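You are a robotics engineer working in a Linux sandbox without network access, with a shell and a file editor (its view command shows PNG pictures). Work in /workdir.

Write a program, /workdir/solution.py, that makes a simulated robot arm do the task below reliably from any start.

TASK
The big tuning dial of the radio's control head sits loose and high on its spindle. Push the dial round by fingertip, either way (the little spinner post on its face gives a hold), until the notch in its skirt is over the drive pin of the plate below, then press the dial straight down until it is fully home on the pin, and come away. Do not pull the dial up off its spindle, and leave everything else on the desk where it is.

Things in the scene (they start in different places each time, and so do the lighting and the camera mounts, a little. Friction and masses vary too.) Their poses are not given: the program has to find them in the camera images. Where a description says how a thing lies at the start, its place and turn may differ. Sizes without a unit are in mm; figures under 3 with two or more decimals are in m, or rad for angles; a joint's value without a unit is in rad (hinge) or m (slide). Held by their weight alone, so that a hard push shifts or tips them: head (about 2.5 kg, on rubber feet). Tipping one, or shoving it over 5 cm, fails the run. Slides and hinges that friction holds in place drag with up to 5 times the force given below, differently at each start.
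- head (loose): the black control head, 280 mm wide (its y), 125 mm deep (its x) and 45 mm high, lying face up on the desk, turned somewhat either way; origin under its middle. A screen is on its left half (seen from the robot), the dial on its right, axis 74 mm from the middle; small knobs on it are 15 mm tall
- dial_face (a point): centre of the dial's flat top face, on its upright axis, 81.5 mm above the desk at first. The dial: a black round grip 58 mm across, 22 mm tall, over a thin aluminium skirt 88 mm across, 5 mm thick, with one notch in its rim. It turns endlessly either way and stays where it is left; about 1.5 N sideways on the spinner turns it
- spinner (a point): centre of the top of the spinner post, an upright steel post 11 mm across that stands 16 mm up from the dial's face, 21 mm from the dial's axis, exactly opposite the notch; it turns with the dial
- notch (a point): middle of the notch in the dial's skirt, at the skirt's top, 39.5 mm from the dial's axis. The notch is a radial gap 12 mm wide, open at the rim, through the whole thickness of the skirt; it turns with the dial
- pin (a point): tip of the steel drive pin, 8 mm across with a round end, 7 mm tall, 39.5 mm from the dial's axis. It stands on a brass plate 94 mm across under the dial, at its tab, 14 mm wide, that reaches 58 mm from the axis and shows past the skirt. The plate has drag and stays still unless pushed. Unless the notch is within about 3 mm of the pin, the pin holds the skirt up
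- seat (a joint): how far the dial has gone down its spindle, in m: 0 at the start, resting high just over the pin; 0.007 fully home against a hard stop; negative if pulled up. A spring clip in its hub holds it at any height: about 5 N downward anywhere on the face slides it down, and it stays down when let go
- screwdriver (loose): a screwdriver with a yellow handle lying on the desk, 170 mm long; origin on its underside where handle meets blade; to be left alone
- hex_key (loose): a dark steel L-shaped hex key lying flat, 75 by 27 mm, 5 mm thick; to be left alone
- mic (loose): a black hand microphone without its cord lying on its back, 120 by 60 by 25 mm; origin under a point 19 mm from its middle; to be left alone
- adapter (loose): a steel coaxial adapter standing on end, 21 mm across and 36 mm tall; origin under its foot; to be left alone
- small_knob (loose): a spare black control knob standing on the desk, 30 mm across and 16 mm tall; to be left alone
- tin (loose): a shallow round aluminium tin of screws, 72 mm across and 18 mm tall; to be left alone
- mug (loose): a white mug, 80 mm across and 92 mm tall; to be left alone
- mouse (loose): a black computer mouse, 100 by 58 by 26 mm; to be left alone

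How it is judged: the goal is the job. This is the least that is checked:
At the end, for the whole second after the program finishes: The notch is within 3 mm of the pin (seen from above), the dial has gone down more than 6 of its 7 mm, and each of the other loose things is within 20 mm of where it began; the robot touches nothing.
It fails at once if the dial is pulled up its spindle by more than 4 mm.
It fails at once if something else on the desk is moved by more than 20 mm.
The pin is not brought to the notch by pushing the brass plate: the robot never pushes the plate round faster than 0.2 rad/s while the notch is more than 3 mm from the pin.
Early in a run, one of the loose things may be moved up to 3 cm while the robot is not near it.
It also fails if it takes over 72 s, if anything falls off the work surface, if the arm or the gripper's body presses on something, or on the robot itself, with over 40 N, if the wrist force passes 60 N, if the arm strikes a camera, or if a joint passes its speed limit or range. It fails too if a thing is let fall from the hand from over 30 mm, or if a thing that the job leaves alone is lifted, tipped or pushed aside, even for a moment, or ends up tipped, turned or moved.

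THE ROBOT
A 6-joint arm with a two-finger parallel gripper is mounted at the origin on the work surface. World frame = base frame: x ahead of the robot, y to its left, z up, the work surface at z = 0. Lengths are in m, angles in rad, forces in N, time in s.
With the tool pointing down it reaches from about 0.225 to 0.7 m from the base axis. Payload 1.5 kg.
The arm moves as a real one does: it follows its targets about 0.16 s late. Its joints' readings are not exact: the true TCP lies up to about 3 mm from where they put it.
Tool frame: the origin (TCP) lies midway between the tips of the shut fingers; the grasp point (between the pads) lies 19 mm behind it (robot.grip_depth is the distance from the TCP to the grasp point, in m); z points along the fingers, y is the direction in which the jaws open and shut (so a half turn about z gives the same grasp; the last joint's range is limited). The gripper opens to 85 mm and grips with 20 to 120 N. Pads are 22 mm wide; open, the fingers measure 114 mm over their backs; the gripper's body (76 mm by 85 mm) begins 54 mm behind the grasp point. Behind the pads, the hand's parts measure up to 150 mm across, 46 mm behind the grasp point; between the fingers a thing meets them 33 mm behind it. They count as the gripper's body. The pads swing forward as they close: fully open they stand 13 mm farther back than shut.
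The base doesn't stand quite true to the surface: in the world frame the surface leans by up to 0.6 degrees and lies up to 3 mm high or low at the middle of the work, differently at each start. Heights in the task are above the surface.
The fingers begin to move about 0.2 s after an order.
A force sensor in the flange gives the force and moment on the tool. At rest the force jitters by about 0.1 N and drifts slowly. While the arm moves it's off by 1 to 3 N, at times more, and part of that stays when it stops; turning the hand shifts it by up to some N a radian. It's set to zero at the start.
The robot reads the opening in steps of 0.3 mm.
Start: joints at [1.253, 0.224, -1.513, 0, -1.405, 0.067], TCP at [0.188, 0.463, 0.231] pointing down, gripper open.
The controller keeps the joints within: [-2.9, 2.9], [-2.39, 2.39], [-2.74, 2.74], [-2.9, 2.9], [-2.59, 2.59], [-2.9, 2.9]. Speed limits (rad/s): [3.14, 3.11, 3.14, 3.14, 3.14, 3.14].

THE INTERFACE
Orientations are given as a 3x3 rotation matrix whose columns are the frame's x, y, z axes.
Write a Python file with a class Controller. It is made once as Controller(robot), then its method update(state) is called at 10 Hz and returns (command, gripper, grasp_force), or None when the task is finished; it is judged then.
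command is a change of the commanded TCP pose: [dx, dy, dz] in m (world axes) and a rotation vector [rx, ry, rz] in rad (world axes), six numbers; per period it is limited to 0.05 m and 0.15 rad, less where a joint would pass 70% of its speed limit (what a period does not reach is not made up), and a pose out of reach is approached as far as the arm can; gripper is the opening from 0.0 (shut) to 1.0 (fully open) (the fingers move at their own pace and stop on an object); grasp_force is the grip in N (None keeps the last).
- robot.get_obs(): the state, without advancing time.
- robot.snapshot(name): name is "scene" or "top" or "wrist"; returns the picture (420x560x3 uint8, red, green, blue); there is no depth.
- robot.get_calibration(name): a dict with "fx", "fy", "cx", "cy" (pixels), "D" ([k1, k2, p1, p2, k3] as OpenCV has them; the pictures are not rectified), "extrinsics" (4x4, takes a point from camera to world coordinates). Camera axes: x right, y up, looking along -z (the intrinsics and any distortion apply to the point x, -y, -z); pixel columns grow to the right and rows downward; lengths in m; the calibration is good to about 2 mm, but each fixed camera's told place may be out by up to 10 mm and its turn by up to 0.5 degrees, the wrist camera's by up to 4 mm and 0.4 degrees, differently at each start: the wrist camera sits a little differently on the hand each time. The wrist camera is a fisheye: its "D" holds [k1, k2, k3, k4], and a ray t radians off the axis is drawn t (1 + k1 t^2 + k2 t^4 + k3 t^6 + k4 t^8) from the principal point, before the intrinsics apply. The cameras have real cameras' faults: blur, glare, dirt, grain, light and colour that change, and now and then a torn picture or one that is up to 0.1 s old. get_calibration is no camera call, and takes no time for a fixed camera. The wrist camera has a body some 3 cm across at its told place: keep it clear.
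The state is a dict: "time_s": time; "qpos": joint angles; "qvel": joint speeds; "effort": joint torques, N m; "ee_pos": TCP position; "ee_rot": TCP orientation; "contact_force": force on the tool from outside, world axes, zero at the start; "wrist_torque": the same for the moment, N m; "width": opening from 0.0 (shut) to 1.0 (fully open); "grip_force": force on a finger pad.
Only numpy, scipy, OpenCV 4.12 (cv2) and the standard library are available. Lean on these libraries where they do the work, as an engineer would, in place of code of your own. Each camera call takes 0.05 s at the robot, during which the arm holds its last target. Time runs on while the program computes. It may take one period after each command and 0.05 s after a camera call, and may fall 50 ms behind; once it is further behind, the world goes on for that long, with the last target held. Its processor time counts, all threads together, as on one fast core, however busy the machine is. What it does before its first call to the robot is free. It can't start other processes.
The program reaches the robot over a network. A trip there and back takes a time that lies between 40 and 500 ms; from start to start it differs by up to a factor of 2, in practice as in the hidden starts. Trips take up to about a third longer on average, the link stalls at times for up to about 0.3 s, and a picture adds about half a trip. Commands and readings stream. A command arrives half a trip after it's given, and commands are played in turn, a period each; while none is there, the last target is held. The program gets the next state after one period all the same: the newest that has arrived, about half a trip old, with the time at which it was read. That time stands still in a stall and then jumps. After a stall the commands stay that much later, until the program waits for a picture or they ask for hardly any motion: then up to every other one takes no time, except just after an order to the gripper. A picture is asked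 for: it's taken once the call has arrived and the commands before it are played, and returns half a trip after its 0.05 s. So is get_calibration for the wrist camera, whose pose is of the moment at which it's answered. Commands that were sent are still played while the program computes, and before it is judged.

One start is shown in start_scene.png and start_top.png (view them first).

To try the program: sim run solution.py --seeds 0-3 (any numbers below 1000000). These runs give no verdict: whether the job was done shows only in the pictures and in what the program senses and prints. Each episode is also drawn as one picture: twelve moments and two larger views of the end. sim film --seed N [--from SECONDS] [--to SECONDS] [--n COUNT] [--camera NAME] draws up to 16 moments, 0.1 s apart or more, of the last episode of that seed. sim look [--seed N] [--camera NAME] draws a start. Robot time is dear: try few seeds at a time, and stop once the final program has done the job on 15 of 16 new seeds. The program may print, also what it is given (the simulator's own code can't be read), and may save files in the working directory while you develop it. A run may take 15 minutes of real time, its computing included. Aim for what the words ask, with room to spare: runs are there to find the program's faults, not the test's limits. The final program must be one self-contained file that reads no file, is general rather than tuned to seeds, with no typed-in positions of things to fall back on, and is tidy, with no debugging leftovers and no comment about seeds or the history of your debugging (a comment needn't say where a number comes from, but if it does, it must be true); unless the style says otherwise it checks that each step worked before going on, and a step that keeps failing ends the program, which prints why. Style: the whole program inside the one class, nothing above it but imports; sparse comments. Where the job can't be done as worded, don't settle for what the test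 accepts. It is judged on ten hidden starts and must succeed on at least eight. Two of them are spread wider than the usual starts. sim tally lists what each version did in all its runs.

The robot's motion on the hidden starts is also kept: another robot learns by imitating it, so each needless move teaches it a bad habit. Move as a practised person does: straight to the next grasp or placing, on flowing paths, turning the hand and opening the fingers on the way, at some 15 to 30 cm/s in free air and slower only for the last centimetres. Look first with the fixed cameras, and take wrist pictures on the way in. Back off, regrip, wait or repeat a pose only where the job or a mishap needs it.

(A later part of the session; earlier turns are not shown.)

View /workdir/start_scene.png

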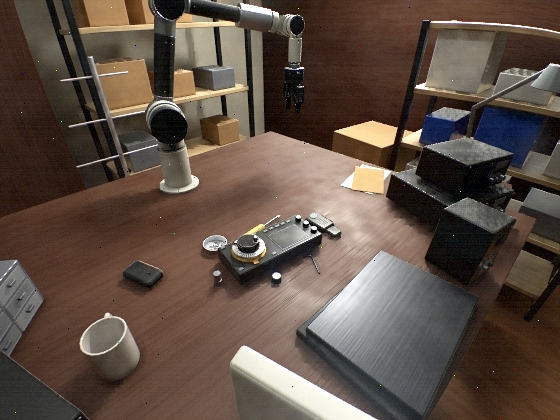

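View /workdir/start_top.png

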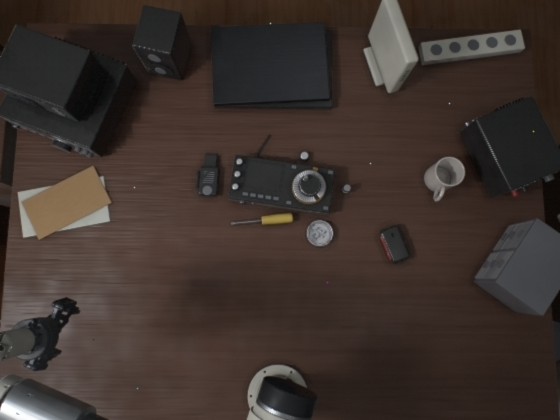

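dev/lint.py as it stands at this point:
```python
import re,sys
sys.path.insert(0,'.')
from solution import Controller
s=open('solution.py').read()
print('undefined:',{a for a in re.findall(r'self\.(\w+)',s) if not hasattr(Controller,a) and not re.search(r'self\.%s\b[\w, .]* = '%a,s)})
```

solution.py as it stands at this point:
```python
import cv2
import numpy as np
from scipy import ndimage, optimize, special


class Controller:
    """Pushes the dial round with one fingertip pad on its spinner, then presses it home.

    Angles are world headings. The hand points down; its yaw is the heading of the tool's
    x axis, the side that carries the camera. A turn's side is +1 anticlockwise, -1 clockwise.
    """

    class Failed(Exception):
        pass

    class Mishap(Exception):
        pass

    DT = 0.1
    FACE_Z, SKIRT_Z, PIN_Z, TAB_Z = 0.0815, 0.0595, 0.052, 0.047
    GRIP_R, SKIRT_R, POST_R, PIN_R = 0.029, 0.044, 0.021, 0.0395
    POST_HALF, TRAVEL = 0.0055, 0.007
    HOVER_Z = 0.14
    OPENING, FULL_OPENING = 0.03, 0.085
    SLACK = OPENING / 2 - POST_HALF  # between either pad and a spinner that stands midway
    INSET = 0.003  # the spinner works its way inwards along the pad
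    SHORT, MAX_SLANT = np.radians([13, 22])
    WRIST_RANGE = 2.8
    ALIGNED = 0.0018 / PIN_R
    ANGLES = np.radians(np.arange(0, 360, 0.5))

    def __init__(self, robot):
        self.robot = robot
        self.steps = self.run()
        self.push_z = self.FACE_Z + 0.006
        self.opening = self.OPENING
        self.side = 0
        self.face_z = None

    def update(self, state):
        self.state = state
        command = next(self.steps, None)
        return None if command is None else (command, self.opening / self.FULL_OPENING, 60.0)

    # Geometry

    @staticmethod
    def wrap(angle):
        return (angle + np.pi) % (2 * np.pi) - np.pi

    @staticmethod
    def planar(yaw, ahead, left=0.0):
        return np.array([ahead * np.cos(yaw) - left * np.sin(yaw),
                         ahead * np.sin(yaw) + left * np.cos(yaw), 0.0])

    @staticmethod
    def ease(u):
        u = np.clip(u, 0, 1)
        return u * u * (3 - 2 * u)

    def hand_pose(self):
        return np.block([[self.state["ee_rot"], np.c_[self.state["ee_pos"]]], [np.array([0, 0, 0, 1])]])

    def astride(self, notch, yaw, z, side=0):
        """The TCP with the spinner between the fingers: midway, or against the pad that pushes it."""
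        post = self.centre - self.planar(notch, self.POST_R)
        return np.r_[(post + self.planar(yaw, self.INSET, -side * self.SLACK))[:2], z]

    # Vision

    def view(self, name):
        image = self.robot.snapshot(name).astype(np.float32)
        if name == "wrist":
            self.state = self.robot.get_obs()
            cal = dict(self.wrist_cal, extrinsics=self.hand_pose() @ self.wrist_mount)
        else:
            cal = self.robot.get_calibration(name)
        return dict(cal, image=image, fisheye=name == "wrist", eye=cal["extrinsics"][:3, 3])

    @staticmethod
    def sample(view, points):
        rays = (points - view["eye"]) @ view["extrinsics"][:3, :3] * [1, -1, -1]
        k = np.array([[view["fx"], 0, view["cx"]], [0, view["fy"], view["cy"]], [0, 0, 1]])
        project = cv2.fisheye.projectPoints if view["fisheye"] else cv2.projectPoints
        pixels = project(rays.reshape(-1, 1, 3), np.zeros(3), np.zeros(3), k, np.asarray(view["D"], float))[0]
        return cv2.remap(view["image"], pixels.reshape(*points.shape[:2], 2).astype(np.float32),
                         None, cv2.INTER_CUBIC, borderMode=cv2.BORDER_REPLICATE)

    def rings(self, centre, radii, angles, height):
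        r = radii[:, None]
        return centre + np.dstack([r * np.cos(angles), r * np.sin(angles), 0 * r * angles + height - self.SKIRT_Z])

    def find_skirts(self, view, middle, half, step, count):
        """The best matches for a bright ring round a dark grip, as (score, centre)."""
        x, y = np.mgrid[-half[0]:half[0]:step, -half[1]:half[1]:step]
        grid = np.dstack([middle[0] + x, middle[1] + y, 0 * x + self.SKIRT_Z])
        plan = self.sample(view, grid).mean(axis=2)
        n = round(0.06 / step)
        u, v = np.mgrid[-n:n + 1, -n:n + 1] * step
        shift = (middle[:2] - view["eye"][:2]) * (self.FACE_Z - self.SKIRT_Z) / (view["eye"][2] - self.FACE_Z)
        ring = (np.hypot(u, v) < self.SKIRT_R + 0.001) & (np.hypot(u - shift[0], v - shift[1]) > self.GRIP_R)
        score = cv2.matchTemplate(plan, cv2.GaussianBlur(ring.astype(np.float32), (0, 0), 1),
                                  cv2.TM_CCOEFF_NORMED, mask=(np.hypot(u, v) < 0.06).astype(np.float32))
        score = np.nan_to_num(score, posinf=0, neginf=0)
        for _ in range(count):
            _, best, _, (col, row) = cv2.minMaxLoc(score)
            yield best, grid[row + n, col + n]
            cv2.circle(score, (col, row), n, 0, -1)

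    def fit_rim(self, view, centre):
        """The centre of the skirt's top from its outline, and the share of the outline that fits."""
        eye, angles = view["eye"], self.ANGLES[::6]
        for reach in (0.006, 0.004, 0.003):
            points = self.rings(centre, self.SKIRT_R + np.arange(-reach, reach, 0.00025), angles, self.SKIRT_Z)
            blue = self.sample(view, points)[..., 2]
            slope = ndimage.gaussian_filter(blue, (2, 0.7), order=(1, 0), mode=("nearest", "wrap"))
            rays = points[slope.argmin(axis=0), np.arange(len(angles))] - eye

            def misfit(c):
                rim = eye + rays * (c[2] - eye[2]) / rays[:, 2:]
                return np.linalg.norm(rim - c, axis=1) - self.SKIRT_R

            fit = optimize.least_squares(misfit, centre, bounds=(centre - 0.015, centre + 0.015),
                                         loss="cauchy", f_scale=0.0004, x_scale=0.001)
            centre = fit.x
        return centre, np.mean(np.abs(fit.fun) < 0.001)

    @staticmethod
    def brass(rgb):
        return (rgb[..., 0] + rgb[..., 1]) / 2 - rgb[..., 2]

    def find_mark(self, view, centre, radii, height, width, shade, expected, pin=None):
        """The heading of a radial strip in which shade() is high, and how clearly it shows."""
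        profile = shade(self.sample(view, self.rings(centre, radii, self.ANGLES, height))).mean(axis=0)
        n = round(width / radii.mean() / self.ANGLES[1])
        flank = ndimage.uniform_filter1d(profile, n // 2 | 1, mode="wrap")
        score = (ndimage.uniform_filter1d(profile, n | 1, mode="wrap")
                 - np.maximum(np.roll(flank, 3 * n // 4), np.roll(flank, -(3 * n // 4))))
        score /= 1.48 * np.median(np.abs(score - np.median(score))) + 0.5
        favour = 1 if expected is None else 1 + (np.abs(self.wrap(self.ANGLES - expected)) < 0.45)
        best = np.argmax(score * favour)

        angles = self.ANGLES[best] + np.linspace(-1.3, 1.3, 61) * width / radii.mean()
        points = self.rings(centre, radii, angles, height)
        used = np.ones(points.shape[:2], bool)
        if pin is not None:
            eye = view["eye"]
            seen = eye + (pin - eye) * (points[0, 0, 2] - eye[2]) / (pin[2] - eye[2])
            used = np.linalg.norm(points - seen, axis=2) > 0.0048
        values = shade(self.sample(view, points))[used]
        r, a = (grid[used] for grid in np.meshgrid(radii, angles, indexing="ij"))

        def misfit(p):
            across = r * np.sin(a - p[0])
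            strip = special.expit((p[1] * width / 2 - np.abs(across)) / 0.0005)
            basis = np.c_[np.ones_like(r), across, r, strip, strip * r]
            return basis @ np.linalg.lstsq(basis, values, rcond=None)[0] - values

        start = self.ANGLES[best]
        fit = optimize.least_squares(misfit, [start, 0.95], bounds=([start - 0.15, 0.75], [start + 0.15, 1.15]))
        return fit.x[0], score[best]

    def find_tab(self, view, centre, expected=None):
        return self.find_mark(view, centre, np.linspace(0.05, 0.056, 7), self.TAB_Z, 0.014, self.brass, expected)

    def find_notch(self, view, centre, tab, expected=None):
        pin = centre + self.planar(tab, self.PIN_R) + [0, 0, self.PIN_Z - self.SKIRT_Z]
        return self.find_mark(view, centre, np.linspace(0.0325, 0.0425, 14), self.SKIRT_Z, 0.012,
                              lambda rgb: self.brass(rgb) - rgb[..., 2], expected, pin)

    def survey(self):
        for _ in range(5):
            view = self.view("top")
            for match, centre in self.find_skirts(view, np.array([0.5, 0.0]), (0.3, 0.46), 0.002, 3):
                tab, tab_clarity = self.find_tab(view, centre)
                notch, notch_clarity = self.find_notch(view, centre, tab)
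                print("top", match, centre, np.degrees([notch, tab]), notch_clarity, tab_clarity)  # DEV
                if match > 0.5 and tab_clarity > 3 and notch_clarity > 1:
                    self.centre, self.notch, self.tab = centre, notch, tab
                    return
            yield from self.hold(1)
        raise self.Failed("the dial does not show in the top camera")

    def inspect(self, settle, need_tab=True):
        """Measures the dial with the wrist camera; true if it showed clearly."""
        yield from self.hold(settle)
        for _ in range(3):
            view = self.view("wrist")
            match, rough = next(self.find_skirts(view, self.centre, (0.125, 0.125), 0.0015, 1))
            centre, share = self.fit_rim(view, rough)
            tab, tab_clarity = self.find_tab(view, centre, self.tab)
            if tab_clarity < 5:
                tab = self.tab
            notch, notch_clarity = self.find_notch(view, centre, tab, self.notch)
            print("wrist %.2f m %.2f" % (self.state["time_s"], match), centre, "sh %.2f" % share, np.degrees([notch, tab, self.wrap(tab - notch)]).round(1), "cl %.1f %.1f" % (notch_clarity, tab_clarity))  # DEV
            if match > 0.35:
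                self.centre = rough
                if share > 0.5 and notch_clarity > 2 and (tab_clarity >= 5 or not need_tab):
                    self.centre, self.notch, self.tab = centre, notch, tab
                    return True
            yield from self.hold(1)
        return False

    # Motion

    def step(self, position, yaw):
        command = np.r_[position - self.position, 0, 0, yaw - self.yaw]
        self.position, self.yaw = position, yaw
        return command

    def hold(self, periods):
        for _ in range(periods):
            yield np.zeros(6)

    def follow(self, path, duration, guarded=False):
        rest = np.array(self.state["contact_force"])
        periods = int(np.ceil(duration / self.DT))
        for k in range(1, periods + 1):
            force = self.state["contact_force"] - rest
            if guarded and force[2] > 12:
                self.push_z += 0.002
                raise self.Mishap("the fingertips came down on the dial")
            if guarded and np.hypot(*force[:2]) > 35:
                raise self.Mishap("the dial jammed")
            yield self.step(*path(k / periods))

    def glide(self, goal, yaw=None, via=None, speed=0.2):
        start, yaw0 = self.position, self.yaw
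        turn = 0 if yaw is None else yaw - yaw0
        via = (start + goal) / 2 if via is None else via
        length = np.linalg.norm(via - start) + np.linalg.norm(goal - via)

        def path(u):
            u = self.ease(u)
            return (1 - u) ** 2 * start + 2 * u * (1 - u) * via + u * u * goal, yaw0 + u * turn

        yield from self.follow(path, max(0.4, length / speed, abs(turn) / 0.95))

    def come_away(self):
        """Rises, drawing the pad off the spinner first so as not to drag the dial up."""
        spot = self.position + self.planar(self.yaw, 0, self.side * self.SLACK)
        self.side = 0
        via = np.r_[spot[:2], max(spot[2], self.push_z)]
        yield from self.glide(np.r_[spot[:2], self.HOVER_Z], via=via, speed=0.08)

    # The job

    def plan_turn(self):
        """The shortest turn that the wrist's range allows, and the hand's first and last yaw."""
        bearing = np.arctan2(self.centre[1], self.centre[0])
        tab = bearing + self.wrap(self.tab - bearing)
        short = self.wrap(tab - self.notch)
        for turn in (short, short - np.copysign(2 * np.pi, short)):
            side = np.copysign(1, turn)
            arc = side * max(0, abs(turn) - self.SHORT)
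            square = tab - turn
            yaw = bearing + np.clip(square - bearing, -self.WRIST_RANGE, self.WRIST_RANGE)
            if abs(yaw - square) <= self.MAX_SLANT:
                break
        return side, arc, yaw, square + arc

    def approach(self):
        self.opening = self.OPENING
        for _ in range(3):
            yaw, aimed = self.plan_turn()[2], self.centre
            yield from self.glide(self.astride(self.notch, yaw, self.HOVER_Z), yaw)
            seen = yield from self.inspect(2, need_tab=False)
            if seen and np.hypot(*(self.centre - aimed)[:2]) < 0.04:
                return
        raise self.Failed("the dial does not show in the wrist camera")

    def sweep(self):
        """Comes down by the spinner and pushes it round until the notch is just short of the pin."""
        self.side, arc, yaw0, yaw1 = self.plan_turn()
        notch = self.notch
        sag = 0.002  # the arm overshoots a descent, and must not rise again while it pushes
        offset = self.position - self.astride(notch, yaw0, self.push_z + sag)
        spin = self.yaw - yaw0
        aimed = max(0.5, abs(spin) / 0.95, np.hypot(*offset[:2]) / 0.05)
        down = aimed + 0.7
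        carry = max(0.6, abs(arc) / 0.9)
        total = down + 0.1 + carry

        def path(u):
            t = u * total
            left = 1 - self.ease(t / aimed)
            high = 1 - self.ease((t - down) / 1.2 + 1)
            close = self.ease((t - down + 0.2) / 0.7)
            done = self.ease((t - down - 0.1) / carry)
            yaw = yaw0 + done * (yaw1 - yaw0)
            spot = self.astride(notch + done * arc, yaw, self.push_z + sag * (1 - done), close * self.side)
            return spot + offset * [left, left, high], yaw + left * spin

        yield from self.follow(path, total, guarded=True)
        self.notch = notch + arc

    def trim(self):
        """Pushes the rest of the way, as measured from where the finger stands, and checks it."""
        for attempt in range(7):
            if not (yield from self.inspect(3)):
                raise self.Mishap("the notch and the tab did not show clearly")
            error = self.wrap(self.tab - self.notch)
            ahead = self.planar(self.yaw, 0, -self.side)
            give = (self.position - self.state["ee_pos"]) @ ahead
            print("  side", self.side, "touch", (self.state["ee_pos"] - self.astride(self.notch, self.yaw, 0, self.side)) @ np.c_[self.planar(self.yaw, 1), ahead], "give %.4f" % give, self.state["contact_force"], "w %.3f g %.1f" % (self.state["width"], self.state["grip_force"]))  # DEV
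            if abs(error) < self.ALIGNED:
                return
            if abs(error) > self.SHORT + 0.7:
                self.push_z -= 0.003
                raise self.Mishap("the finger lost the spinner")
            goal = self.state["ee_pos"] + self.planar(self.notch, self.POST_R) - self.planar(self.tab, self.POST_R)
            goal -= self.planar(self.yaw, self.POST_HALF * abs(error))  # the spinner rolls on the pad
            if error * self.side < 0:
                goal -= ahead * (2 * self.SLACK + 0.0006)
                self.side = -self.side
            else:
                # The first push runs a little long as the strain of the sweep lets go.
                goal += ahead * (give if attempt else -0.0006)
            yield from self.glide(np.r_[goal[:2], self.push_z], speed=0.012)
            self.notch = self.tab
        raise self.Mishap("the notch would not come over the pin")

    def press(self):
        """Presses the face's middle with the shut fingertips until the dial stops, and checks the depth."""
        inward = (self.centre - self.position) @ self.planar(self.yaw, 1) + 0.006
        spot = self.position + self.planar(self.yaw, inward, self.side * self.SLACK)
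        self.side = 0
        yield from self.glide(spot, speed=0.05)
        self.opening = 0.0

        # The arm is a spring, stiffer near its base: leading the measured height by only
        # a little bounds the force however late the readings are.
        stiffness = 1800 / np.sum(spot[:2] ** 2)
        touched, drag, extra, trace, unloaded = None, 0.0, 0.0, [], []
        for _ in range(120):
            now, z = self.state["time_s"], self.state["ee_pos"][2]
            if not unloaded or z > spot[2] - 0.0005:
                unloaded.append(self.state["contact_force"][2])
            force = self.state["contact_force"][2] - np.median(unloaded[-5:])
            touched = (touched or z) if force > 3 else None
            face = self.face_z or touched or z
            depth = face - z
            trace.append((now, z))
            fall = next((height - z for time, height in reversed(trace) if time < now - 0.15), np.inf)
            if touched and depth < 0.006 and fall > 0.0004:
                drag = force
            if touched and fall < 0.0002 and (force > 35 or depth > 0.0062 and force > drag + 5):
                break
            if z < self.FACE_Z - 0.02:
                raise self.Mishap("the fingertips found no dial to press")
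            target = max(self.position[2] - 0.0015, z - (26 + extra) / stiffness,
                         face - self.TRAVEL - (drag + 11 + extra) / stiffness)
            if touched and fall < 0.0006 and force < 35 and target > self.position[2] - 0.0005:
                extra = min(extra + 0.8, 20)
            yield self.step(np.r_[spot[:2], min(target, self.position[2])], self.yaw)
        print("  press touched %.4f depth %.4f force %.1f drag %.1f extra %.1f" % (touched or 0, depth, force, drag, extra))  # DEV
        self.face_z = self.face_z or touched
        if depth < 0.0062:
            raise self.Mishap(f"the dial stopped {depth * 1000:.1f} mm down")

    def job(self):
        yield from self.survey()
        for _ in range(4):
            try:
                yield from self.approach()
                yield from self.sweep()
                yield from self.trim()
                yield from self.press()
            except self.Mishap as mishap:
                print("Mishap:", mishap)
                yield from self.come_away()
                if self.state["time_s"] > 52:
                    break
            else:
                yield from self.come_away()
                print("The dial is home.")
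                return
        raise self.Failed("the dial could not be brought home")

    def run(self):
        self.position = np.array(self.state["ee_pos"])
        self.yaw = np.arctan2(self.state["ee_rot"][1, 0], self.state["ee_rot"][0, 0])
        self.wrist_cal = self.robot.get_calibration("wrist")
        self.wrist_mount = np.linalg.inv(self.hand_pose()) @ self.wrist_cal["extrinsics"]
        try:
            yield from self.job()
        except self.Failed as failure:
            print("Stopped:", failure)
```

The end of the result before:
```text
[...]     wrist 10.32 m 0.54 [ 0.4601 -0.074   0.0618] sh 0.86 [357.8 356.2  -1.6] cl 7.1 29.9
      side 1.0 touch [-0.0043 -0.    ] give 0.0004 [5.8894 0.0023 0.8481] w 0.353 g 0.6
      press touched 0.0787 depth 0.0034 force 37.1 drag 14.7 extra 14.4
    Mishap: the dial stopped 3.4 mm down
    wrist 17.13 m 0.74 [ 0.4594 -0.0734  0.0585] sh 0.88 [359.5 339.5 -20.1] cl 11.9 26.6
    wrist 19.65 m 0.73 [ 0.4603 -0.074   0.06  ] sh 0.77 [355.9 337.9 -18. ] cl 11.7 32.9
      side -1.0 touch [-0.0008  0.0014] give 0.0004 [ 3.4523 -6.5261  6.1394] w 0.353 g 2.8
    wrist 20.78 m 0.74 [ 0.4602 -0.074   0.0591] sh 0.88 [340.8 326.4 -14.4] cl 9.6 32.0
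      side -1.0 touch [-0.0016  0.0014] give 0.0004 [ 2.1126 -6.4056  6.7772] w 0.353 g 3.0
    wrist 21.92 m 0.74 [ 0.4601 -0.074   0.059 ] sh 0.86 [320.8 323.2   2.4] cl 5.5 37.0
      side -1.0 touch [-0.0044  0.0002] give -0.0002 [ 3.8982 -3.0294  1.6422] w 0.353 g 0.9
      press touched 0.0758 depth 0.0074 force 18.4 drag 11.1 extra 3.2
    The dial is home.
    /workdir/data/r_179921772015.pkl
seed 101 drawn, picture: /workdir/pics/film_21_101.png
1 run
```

```bash
cd /workdir; python3 - <<'E'
s=open('solution.py').read()
def rep(a,b):
    global s
    assert s.count(a)==1,a
    s=s.replace(a,b)
s=''.join(l for l in s.splitlines(True) if '# DEV' not in l)
rep("        self.side = 0\n        self.face_z = None","        self.turn_rate = 0.9\n        self.side = 0\n        self.face_z = None")
rep("carry = max(0.6, abs(arc) / 0.9)","carry = max(0.6, abs(arc) / self.turn_rate)")
rep("speed=0.012)","speed=min(0.012, self.turn_rate * self.POST_R))")
rep('''        if depth < 0.0062:
            raise self.Mishap(f"the dial stopped {depth * 1000:.1f} mm down")
''','''        if depth < self.HOME:
            self.turn_rate = 0.11  # the skirt now bears on the pin and may drag the plate along
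            raise self.Mishap(f"the dial stopped {depth * 1000:.1f} mm down")
        print(f"The dial is home: {depth * 1000:.1f} mm down, stopping {force:.0f} N.")
''')
rep("depth > 0.0062 and","depth > self.HOME and")
rep("POST_HALF, TRAVEL = 0.0055, 0.007","POST_HALF, TRAVEL, HOME = 0.0055, 0.007, 0.0062")
rep('''                print("The dial is home.")\n''','')
rep('''            if abs(error) < self.ALIGNED:
                return
''','''            if abs(error) < self.ALIGNED:
                print(f"The notch is {abs(error) * self.PIN_R * 1000:.1f} mm from the pin (trims: {attempt}).")
                return
''')
rep('''            ahead = self.planar(self.yaw, 0, -self.side)
            give = (self.position - self.state["ee_pos"]) @ ahead
''','')
rep('''            goal = self.state["ee_pos"] + self''','''            ahead = self.planar(self.yaw, 0, -self.side)
            give = (self.position - self.state["ee_pos"]) @ ahead
            goal = self.state["ee_pos"] + self''')
rep("mm down, stopping {force:.0f} N.","mm down, firm at {force:.0f} N.")
open('solution.py','w').write(s)
E
python3 dev/lint.py; sed -n '1,45p;140,400p' solution.py; sim run solution.py --seeds 200-203
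```

```text
undefined: set()
import cv2
import numpy as np
from scipy import ndimage, optimize, special


class Controller:
    """Pushes the dial round with one fingertip pad on its spinner, then presses it home.

    Angles are world headings. The hand points down; its yaw is the heading of the tool's
    x axis, the side that carries the camera. A turn's side is +1 anticlockwise, -1 clockwise.
    """

    class Failed(Exception):
        pass

    class Mishap(Exception):
        pass

    DT = 0.1
    FACE_Z, SKIRT_Z, PIN_Z, TAB_Z = 0.0815, 0.0595, 0.052, 0.047
    GRIP_R, SKIRT_R, POST_R, PIN_R = 0.029, 0.044, 0.021, 0.0395
    POST_HALF, TRAVEL, HOME = 0.0055, 0.007, 0.0062
    HOVER_Z = 0.14
    OPENING, FULL_OPENING = 0.03, 0.085
    SLACK = OPENING / 2 - POST_HALF  # between either pad and a spinner that stands midway
    INSET = 0.003  # the spinner works its way inwards along the pad
    SHORT, MAX_SLANT = np.radians([13, 22])
    WRIST_RANGE = 2.8
    ALIGNED = 0.0018 / PIN_R
    ANGLES = np.radians(np.arange(0, 360, 0.5))

    def __init__(self, robot):
        self.robot = robot
        self.steps = self.run()
        self.push_z = self.FACE_Z + 0.006
        self.opening = self.OPENING
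        self.turn_rate = 0.9
        self.side = 0
        self.face_z = None

    def update(self, state):
        self.state = state
        command = next(self.steps, None)
        return None if command is None else (command, self.opening / self.FULL_OPENING, 60.0)

        score /= 1.48 * np.median(np.abs(score - np.median(score))) + 0.5
        favour = 1 if expected is None else 1 + (np.abs(self.wrap(self.ANGLES - expected)) < 0.45)
        best = np.argmax(score * favour)

        angles = self.ANGLES[best] + np.linspace(-1.3, 1.3, 61) * width / radii.mean()
        points = self.rings(centre, radii, angles, height)
        used = np.ones(points.shape[:2], bool)
        if pin is not None:
            eye = view["eye"]
            seen = eye + (pin - eye) * (points[0, 0, 2] - eye[2]) / (pin[2] - eye[2])
            used = np.linalg.norm(points - seen, axis=2) > 0.0048
        values = shade(self.sample(view, points))[used]
        r, a = (grid[used] for grid in np.meshgrid(radii, angles, indexing="ij"))

        def misfit(p):
            across = r * np.sin(a - p[0])
            strip = special.expit((p[1] * width / 2 - np.abs(across)) / 0.0005)
            basis = np.c_[np.ones_like(r), across, r, strip, strip * r]
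            return basis @ np.linalg.lstsq(basis, values, rcond=None)[0] - values

        start = self.ANGLES[best]
        fit = optimize.least_squares(misfit, [start, 0.95], bounds=([start - 0.15, 0.75], [start + 0.15, 1.15]))
        return fit.x[0], score[best]

    def find_tab(self, view, centre, expected=None):
        return self.find_mark(view, centre, np.linspace(0.05, 0.056, 7), self.TAB_Z, 0.014, self.brass, expected)

    def find_notch(self, view, centre, tab, expected=None):
        pin = centre + self.planar(tab, self.PIN_R) + [0, 0, self.PIN_Z - self.SKIRT_Z]
        return self.find_mark(view, centre, np.linspace(0.0325, 0.0425, 14), self.SKIRT_Z, 0.012,
                              lambda rgb: self.brass(rgb) - rgb[..., 2], expected, pin)

    def survey(self):
        for _ in range(5):
            view = self.view("top")
            for match, centre in self.find_skirts(view, np.array([0.5, 0.0]), (0.3, 0.46), 0.002, 3):
                tab, tab_clarity = self.find_tab(view, centre)
                notch, notch_clarity = self.find_notch(view, centre, tab)
                if match > 0.5 and tab_clarity > 3 and notch_clarity > 1:
                    self.centre, self.notch, self.tab = centre, notch, tab
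                    return
            yield from self.hold(1)
        raise self.Failed("the dial does not show in the top camera")

    def inspect(self, settle, need_tab=True):
        """Measures the dial with the wrist camera; true if it showed clearly."""
        yield from self.hold(settle)
        for _ in range(3):
            view = self.view("wrist")
            match, rough = next(self.find_skirts(view, self.centre, (0.125, 0.125), 0.0015, 1))
            centre, share = self.fit_rim(view, rough)
            tab, tab_clarity = self.find_tab(view, centre, self.tab)
            if tab_clarity < 5:
                tab = self.tab
            notch, notch_clarity = self.find_notch(view, centre, tab, self.notch)
            if match > 0.35:
                self.centre = rough
                if share > 0.5 and notch_clarity > 2 and (tab_clarity >= 5 or not need_tab):
                    self.centre, self.notch, self.tab = centre, notch, tab
                    return True
            yield from self.hold(1)
        return False

    # Motion

    def step(self, position, yaw):
        command = np.r_[position - self.position, 0, 0, yaw - self.yaw]
        self.position, self.yaw = position, yaw
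        return command

    def hold(self, periods):
        for _ in range(periods):
            yield np.zeros(6)

    def follow(self, path, duration, guarded=False):
        rest = np.array(self.state["contact_force"])
        periods = int(np.ceil(duration / self.DT))
        for k in range(1, periods + 1):
            force = self.state["contact_force"] - rest
            if guarded and force[2] > 12:
                self.push_z += 0.002
                raise self.Mishap("the fingertips came down on the dial")
            if guarded and np.hypot(*force[:2]) > 35:
                raise self.Mishap("the dial jammed")
            yield self.step(*path(k / periods))

    def glide(self, goal, yaw=None, via=None, speed=0.2):
        start, yaw0 = self.position, self.yaw
        turn = 0 if yaw is None else yaw - yaw0
        via = (start + goal) / 2 if via is None else via
        length = np.linalg.norm(via - start) + np.linalg.norm(goal - via)

        def path(u):
            u = self.ease(u)
            return (1 - u) ** 2 * start + 2 * u * (1 - u) * via + u * u * goal, yaw0 + u * turn

        yield from self.follow(path, max(0.4, length / speed, abs(turn) / 0.95))

    def come_away(self):
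        """Rises, drawing the pad off the spinner first so as not to drag the dial up."""
        spot = self.position + self.planar(self.yaw, 0, self.side * self.SLACK)
        self.side = 0
        via = np.r_[spot[:2], max(spot[2], self.push_z)]
        yield from self.glide(np.r_[spot[:2], self.HOVER_Z], via=via, speed=0.08)

    # The job

    def plan_turn(self):
        """The shortest turn that the wrist's range allows, and the hand's first and last yaw."""
        bearing = np.arctan2(self.centre[1], self.centre[0])
        tab = bearing + self.wrap(self.tab - bearing)
        short = self.wrap(tab - self.notch)
        for turn in (short, short - np.copysign(2 * np.pi, short)):
            side = np.copysign(1, turn)
            arc = side * max(0, abs(turn) - self.SHORT)
            square = tab - turn
            yaw = bearing + np.clip(square - bearing, -self.WRIST_RANGE, self.WRIST_RANGE)
            if abs(yaw - square) <= self.MAX_SLANT:
                break
        return side, arc, yaw, square + arc

    def approach(self):
        self.opening = self.OPENING
        for _ in range(3):
            yaw, aimed = self.plan_turn()[2], self.centre
            yield from self.glide(self.astride(self.notch, yaw, self.HOVER_Z), yaw)
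            seen = yield from self.inspect(2, need_tab=False)
            if seen and np.hypot(*(self.centre - aimed)[:2]) < 0.04:
                return
        raise self.Failed("the dial does not show in the wrist camera")

    def sweep(self):
        """Comes down by the spinner and pushes it round until the notch is just short of the pin."""
        self.side, arc, yaw0, yaw1 = self.plan_turn()
        notch = self.notch
        sag = 0.002  # the arm overshoots a descent, and must not rise again while it pushes
        offset = self.position - self.astride(notch, yaw0, self.push_z + sag)
        spin = self.yaw - yaw0
        aimed = max(0.5, abs(spin) / 0.95, np.hypot(*offset[:2]) / 0.05)
        down = aimed + 0.7
        carry = max(0.6, abs(arc) / self.turn_rate)
        total = down + 0.1 + carry

        def path(u):
            t = u * total
            left = 1 - self.ease(t / aimed)
            high = 1 - self.ease((t - down) / 1.2 + 1)
            close = self.ease((t - down + 0.2) / 0.7)
            done = self.ease((t - down - 0.1) / carry)
            yaw = yaw0 + done * (yaw1 - yaw0)
            spot = self.astride(notch + done * arc, yaw, self.push_z + sag * (1 - done), close * self.side)
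            return spot + offset * [left, left, high], yaw + left * spin

        yield from self.follow(path, total, guarded=True)
        self.notch = notch + arc

    def trim(self):
        """Pushes the rest of the way, as measured from where the finger stands, and checks it."""
        for attempt in range(7):
            if not (yield from self.inspect(3)):
                raise self.Mishap("the notch and the tab did not show clearly")
            error = self.wrap(self.tab - self.notch)
            if abs(error) < self.ALIGNED:
                print(f"The notch is {abs(error) * self.PIN_R * 1000:.1f} mm from the pin (trims: {attempt}).")
                return
            if abs(error) > self.SHORT + 0.7:
                self.push_z -= 0.003
                raise self.Mishap("the finger lost the spinner")
            ahead = self.planar(self.yaw, 0, -self.side)
            give = (self.position - self.state["ee_pos"]) @ ahead
            goal = self.state["ee_pos"] + self.planar(self.notch, self.POST_R) - self.planar(self.tab, self.POST_R)
            goal -= self.planar(self.yaw, self.POST_HALF * abs(error))  # the spinner rolls on the pad
            if error * self.side < 0:
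                goal -= ahead * (2 * self.SLACK + 0.0006)
                self.side = -self.side
            else:
                # The first push runs a little long as the strain of the sweep lets go.
                goal += ahead * (give if attempt else -0.0006)
            yield from self.glide(np.r_[goal[:2], self.push_z], speed=min(0.012, self.turn_rate * self.POST_R))
            self.notch = self.tab
        raise self.Mishap("the notch would not come over the pin")

    def press(self):
        """Presses the face's middle with the shut fingertips until the dial stops, and checks the depth."""
        inward = (self.centre - self.position) @ self.planar(self.yaw, 1) + 0.006
        spot = self.position + self.planar(self.yaw, inward, self.side * self.SLACK)
        self.side = 0
        yield from self.glide(spot, speed=0.05)
        self.opening = 0.0

        # The arm is a spring, stiffer near its base: leading the measured height by only
        # a little bounds the force however late the readings are.
        stiffness = 1800 / np.sum(spot[:2] ** 2)
        touched, drag, extra, trace, unloaded = None, 0.0, 0.0, [], []
        for _ in range(120):
            now, z = self.state["time_s"], self.state["ee_pos"][2]
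            if not unloaded or z > spot[2] - 0.0005:
                unloaded.append(self.state["contact_force"][2])
            force = self.state["contact_force"][2] - np.median(unloaded[-5:])
            touched = (touched or z) if force > 3 else None
            face = self.face_z or touched or z
            depth = face - z
            trace.append((now, z))
            fall = next((height - z for time, height in reversed(trace) if time < now - 0.15), np.inf)
            if touched and depth < 0.006 and fall > 0.0004:
                drag = force
            if touched and fall < 0.0002 and (force > 35 or depth > self.HOME and force > drag + 5):
                break
            if z < self.FACE_Z - 0.02:
                raise self.Mishap("the fingertips found no dial to press")
            target = max(self.position[2] - 0.0015, z - (26 + extra) / stiffness,
                         face - self.TRAVEL - (drag + 11 + extra) / stiffness)
            if touched and fall < 0.0006 and force < 35 and target > self.position[2] - 0.0005:
                extra = min(extra + 0.8, 20)
            yield self.step(np.r_[spot[:2], min(target, self.position[2])], self.yaw)
        self.face_z = self.face_z or touched
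        if depth < self.HOME:
            self.turn_rate = 0.11  # the skirt now bears on the pin and may drag the plate along
            raise self.Mishap(f"the dial stopped {depth * 1000:.1f} mm down")
        print(f"The dial is home: {depth * 1000:.1f} mm down, firm at {force:.0f} N.")

    def job(self):
        yield from self.survey()
        for _ in range(4):
            try:
                yield from self.approach()
                yield from self.sweep()
                yield from self.trim()
                yield from self.press()
            except self.Mishap as mishap:
                print("Mishap:", mishap)
                yield from self.come_away()
                if self.state["time_s"] > 52:
                    break
            else:
                yield from self.come_away()
                return
        raise self.Failed("the dial could not be brought home")

    def run(self):
        self.position = np.array(self.state["ee_pos"])
        self.yaw = np.arctan2(self.state["ee_rot"][1, 0], self.state["ee_rot"][0, 0])
        self.wrist_cal = self.robot.get_calibration("wrist")
        self.wrist_mount = np.linalg.inv(self.hand_pose()) @ self.wrist_cal["extrinsics"]
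        try:
            yield from self.job()
        except self.Failed as failure:
            print("Stopped:", failure)
seed 200: ran (17.41 s, 0.13 s of it while the program computed)
  peaks (forces smoothed over 0.04 s; joint_speed as a share of its limit): {'wrist_N': 17.78, 'joint_speed': 0.41}
  printed:
    The notch is 0.5 mm from the pin (trims: 1).
    The dial is home: 7.3 mm down, firm at 18 N.
seed 201: ran (17.52 s, 0.15 s of it while the program computed)
  peaks (forces smoothed over 0.04 s; joint_speed as a share of its limit): {'wrist_N': 22.73, 'joint_speed': 0.45}
  printed:
    The notch is 1.5 mm from the pin (trims: 1).
    The dial is home: 7.3 mm down, firm at 21 N.
seed 202: ran (17.58 s, 0.12 s of it while the program computed)
  peaks (forces smoothed over 0.04 s; joint_speed as a share of its limit): {'wrist_N': 24.42, 'joint_speed': 0.44}
  printed:
    The notch is 0.6 mm from the pin (trims: 1).
    The dial is home: 7.3 mm down, firm at 22 N.
seed 203: ran (16.04 s, 0.16 s of it while the program computed)
  peaks (forces smoothed over 0.04 s; joint_speed as a share of its limit): {'wrist_N': 15.12, 'joint_speed': 0.42}
  printed:
    The notch is 0.8 mm from the pin (trims: 1).
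    The dial is home: 7.2 mm down, firm at 15 N.
seed 200 drawn, picture: /workdir/pics/film_25_200.png
seed 201 drawn, picture: /workdir/pics/film_25_201.png
seed 202 drawn, picture: /workdir/pics/film_25_202.png
seed 203 drawn, picture: /workdir/pics/film_25_203.png
4 run
```

```bash
cd /workdir; sim run solution.py --seeds 204-209 | grep -v drawn; sim run solution.py --seeds 210-215; sim tally
```

```text
seed 204: ran (15.19 s, 0.11 s of it while the program computed)
  peaks (forces smoothed over 0.04 s; joint_speed as a share of its limit): {'wrist_N': 14.62, 'joint_speed': 0.42}
  printed:
    The notch is 0.3 mm from the pin (trims: 1).
    The dial is home: 7.0 mm down, firm at 14 N.
seed 205: ran (15.15 s, 0.12 s of it while the program computed)
  peaks (forces smoothed over 0.04 s; joint_speed as a share of its limit): {'wrist_N': 14.64, 'joint_speed': 0.42}
  printed:
    The notch is 0.4 mm from the pin (trims: 1).
    The dial is home: 7.2 mm down, firm at 14 N.
seed 206: ran (13.96 s, 0.17 s of it while the program computed)
  peaks (forces smoothed over 0.04 s; joint_speed as a share of its limit): {'wrist_N': 21.02, 'joint_speed': 0.41}
  printed:
    The notch is 1.0 mm from the pin (trims: 1).
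    The dial is home: 7.3 mm down, firm at 19 N.
seed 207: ran (19.27 s, 0.17 s of it while the program computed)
  peaks (forces smoothed over 0.04 s; joint_speed as a share of its limit): {'wrist_N': 18.96, 'joint_speed': 0.43}
  printed:
    The notch is 1.0 mm from the pin (trims: 1).
    The dial is home: 7.4 mm down, firm at 19 N.
seed 208: ran (15.64 s, 0.1 s of it while the program computed)
  peaks (forces smoothed over 0.04 s; joint_speed as a share of its limit): {'wrist_N': 21.06, 'joint_speed': 0.43}
  printed:
    The notch is 0.5 mm from the pin (trims: 1).
    The dial is home: 7.3 mm down, firm at 20 N.
seed 209: ran (17.46 s, 0.11 s of it while the program computed)
  peaks (forces smoothed over 0.04 s; joint_speed as a share of its limit): {'wrist_N': 19.88, 'joint_speed': 0.41}
  printed:
    The notch is 0.1 mm from the pin (trims: 1).
    The dial is home: 7.3 mm down, firm at 19 N.
6 run
seed 210: ran (17.51 s, 0.14 s of it while the program computed)
  peaks (forces smoothed over 0.04 s; joint_speed as a share of its limit): {'wrist_N': 21.72, 'joint_speed': 0.35}
  printed:
    The notch is 0.4 mm from the pin (trims: 1).
    The dial is home: 7.3 mm down, firm at 20 N.
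seed 211: ran (14.82 s, 0.13 s of it while the program computed)
  peaks (forces smoothed over 0.04 s; joint_speed as a share of its limit): {'wrist_N': 20.2, 'joint_speed': 0.41}
  printed:
    The notch is 0.3 mm from the pin (trims: 1).
    The dial is home: 7.4 mm down, firm at 18 N.
seed 212: ran (15.5 s, 0.13 s of it while the program computed)
  peaks (forces smoothed over 0.04 s; joint_speed as a share of its limit): {'wrist_N': 15.01, 'joint_speed': 0.41}
  printed:
    The notch is 0.9 mm from the pin (trims: 1).
    The dial is home: 6.8 mm down, firm at 11 N.
seed 213: ran (15.27 s, 0.15 s of it while the program computed)
  peaks (forces smoothed over 0.04 s; joint_speed as a share of its limit): {'wrist_N': 16.42, 'joint_speed': 0.42}
  printed:
    The notch is 1.0 mm from the pin (trims: 1).
    The dial is home: 7.3 mm down, firm at 16 N.
seed 214: ran (15.67 s, 0.09 s of it while the program computed)
  peaks (forces smoothed over 0.04 s; joint_speed as a share of its limit): {'wrist_N': 20.15, 'joint_speed': 0.42}
  printed:
    The notch is 1.1 mm from the pin (trims: 1).
    The dial is home: 7.4 mm down, firm at 19 N.
seed 215: ran (14.57 s, 0.11 s of it while the program computed)
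  peaks (forces smoothed over 0.04 s; joint_speed as a share of its limit): {'wrist_N': 16.92, 'joint_speed': 0.41}
  printed:
    The notch is 0.0 mm from the pin (trims: 1).
    The dial is home: 7.2 mm down, firm at 16 N.
seed 210 drawn, picture: /workdir/pics/film_37_210.png
seed 211 drawn, picture: /workdir/pics/film_37_211.png
seed 212 drawn, picture: /workdir/pics/film_37_212.png
seed 213 drawn, picture: /workdir/pics/film_37_213.png
seed 214 drawn, picture: /workdir/pics/film_37_214.png
seed 215 drawn, picture: /workdir/pics/film_37_215.png
6 run
version 1, dev/probe0.py: 2 runs, on seeds 0-1; peak wrist force 0 N, highest fall 0 mm, largest shift of a thing to be left alone 0 mm
version 2, dev/probe1.py: 3 runs, on seeds 0,8,11; peak wrist force 1 N, highest fall 0 mm, largest shift of a thing to be left alone 0 mm
version 3, dev/logged.py: 1 runs, on seeds 0; peak wrist force 19 N, highest fall 0 mm, largest shift of a thing to be left alone 0 mm
version 4, dev/logged.py: 4 runs, on seeds 0-3; peak wrist force 48 N, highest fall 0 mm, largest shift of a thing to be left alone 0 mm
version 5, dev/logged.py: 4 runs, on seeds 0-3; peak wrist force 14 N, highest fall 0 mm, largest shift of a thing to be left alone 0 mm
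version 6, dev/logged.py: 1 runs, on seeds 3; peak wrist force 24 N, highest fall 0 mm, largest shift of a thing to be left alone 0 mm
version 7, dev/logged.py: 5 runs, on seeds 100-104; peak wrist force 22 N, highest fall 0 mm, largest shift of a thing to be left alone 0 mm
version 8, dev/fault.py: 1 runs, on seeds 101; peak wrist force 41 N, highest fall 0 mm, largest shift of a thing to be left alone 0 mm
version 9, solution.py as it stands: 16 runs, on seeds 200-215; peak wrist force 24 N, highest fall 0 mm, largest shift of a thing to be left alone 0 mm
```

```bash
cd /workdir; python3 - <<'E'
import cv2,glob,numpy as np
o=[]
for s in range(200,216):
    im=cv2.imread(glob.glob(f'pics/film_*_{s}.png')[0])
    c=cv2.resize(im[850:960,230:350],None,fx=3.5,fy=3.5,interpolation=cv2.INTER_CUBIC);cv2.putText(c,str(s),(5,25),0,.8,(0,255,255),2);o.append(c)
cv2.imwrite('dev/m.png',np.vstack([np.hstack(o[i:i+4]) for i in range(0,16,4)]))
E
```

View /workdir/dev/m.png

View /workdir/pics/film_37_212.png

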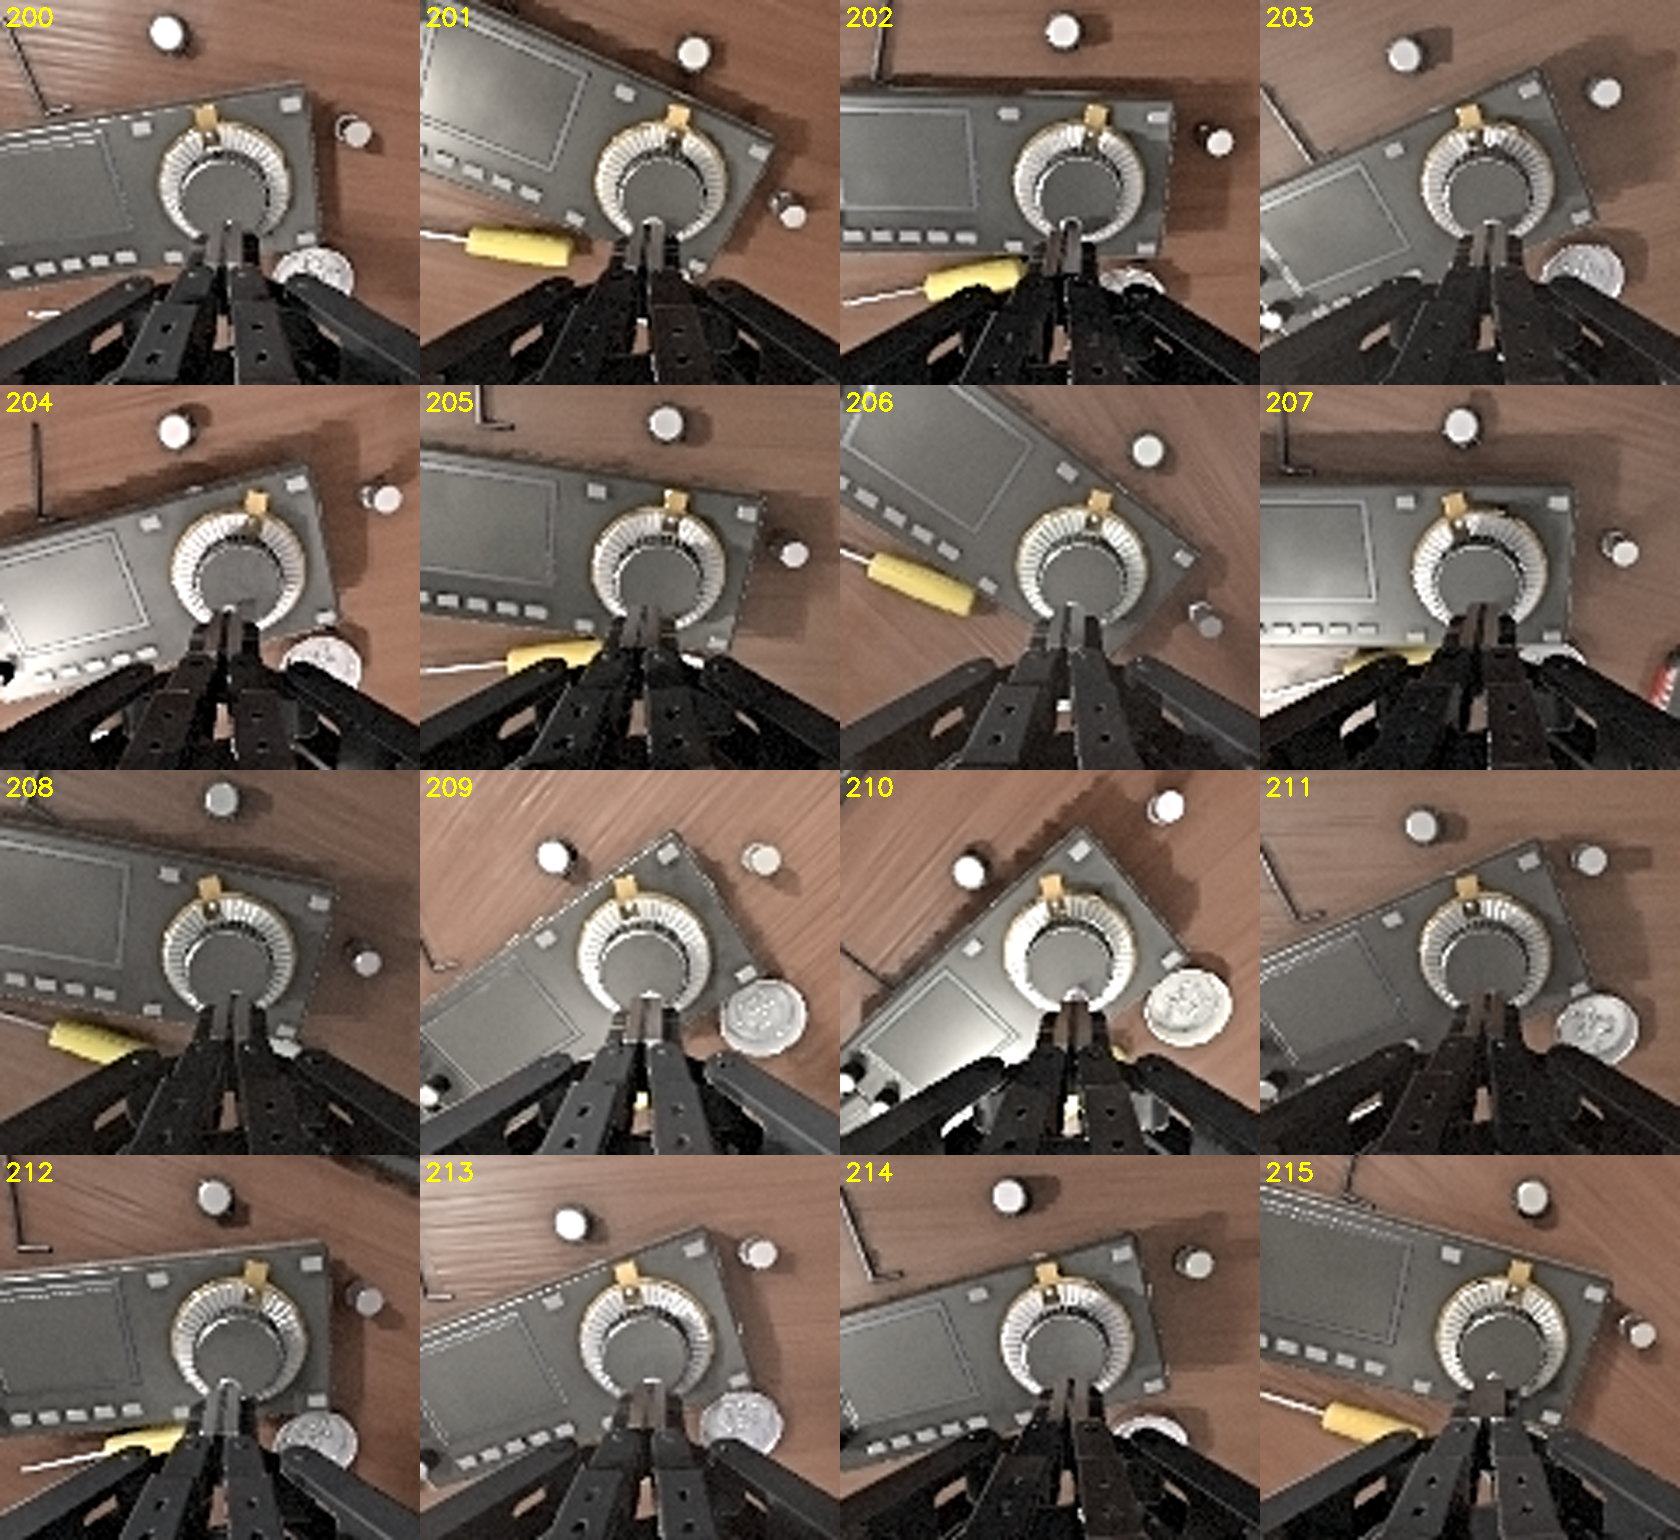

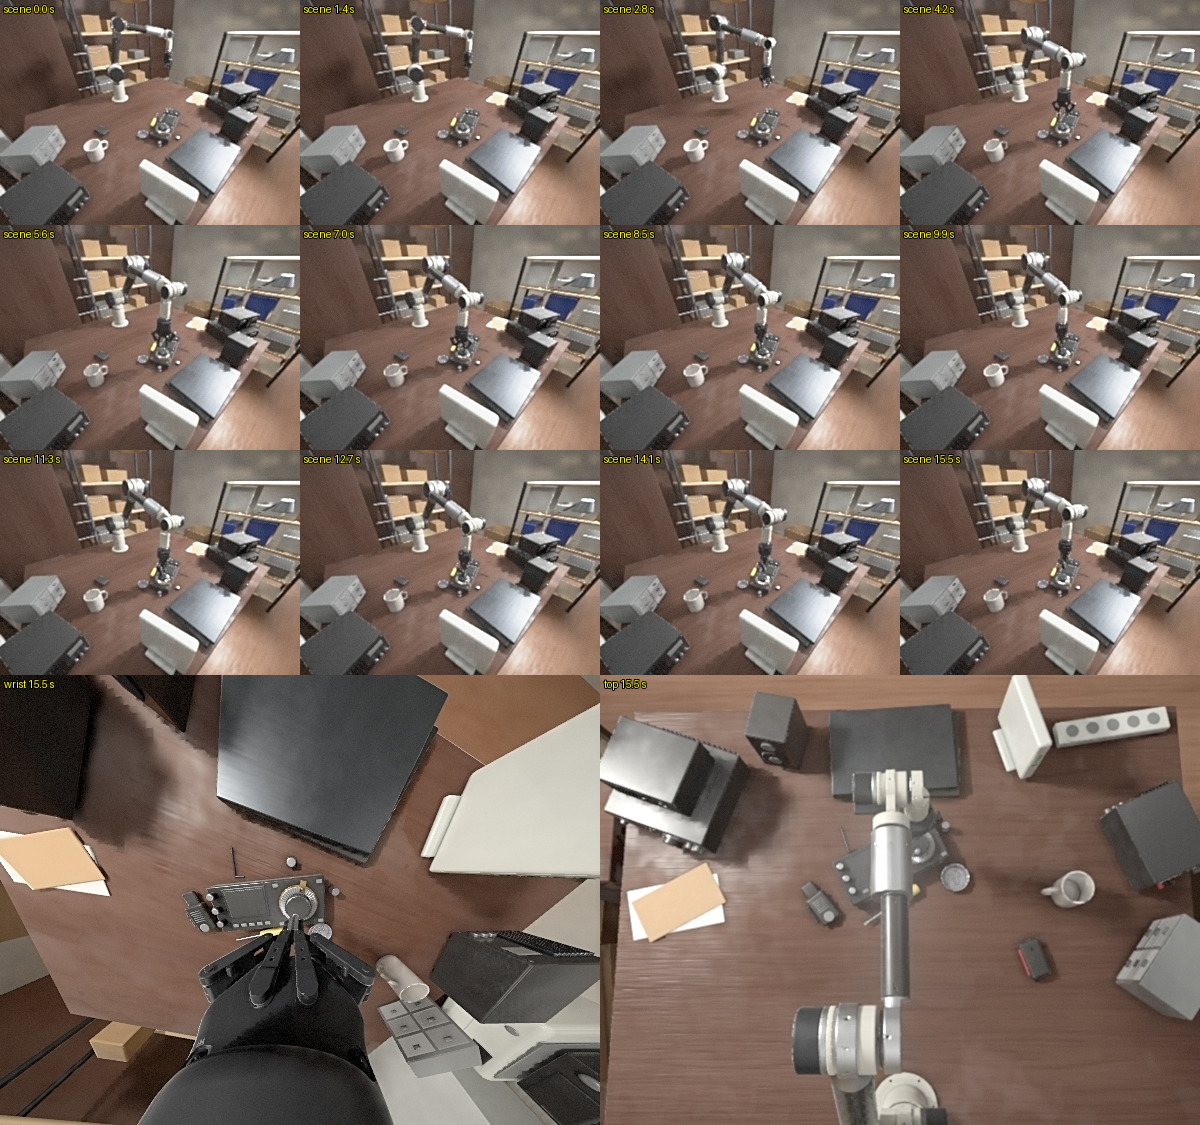

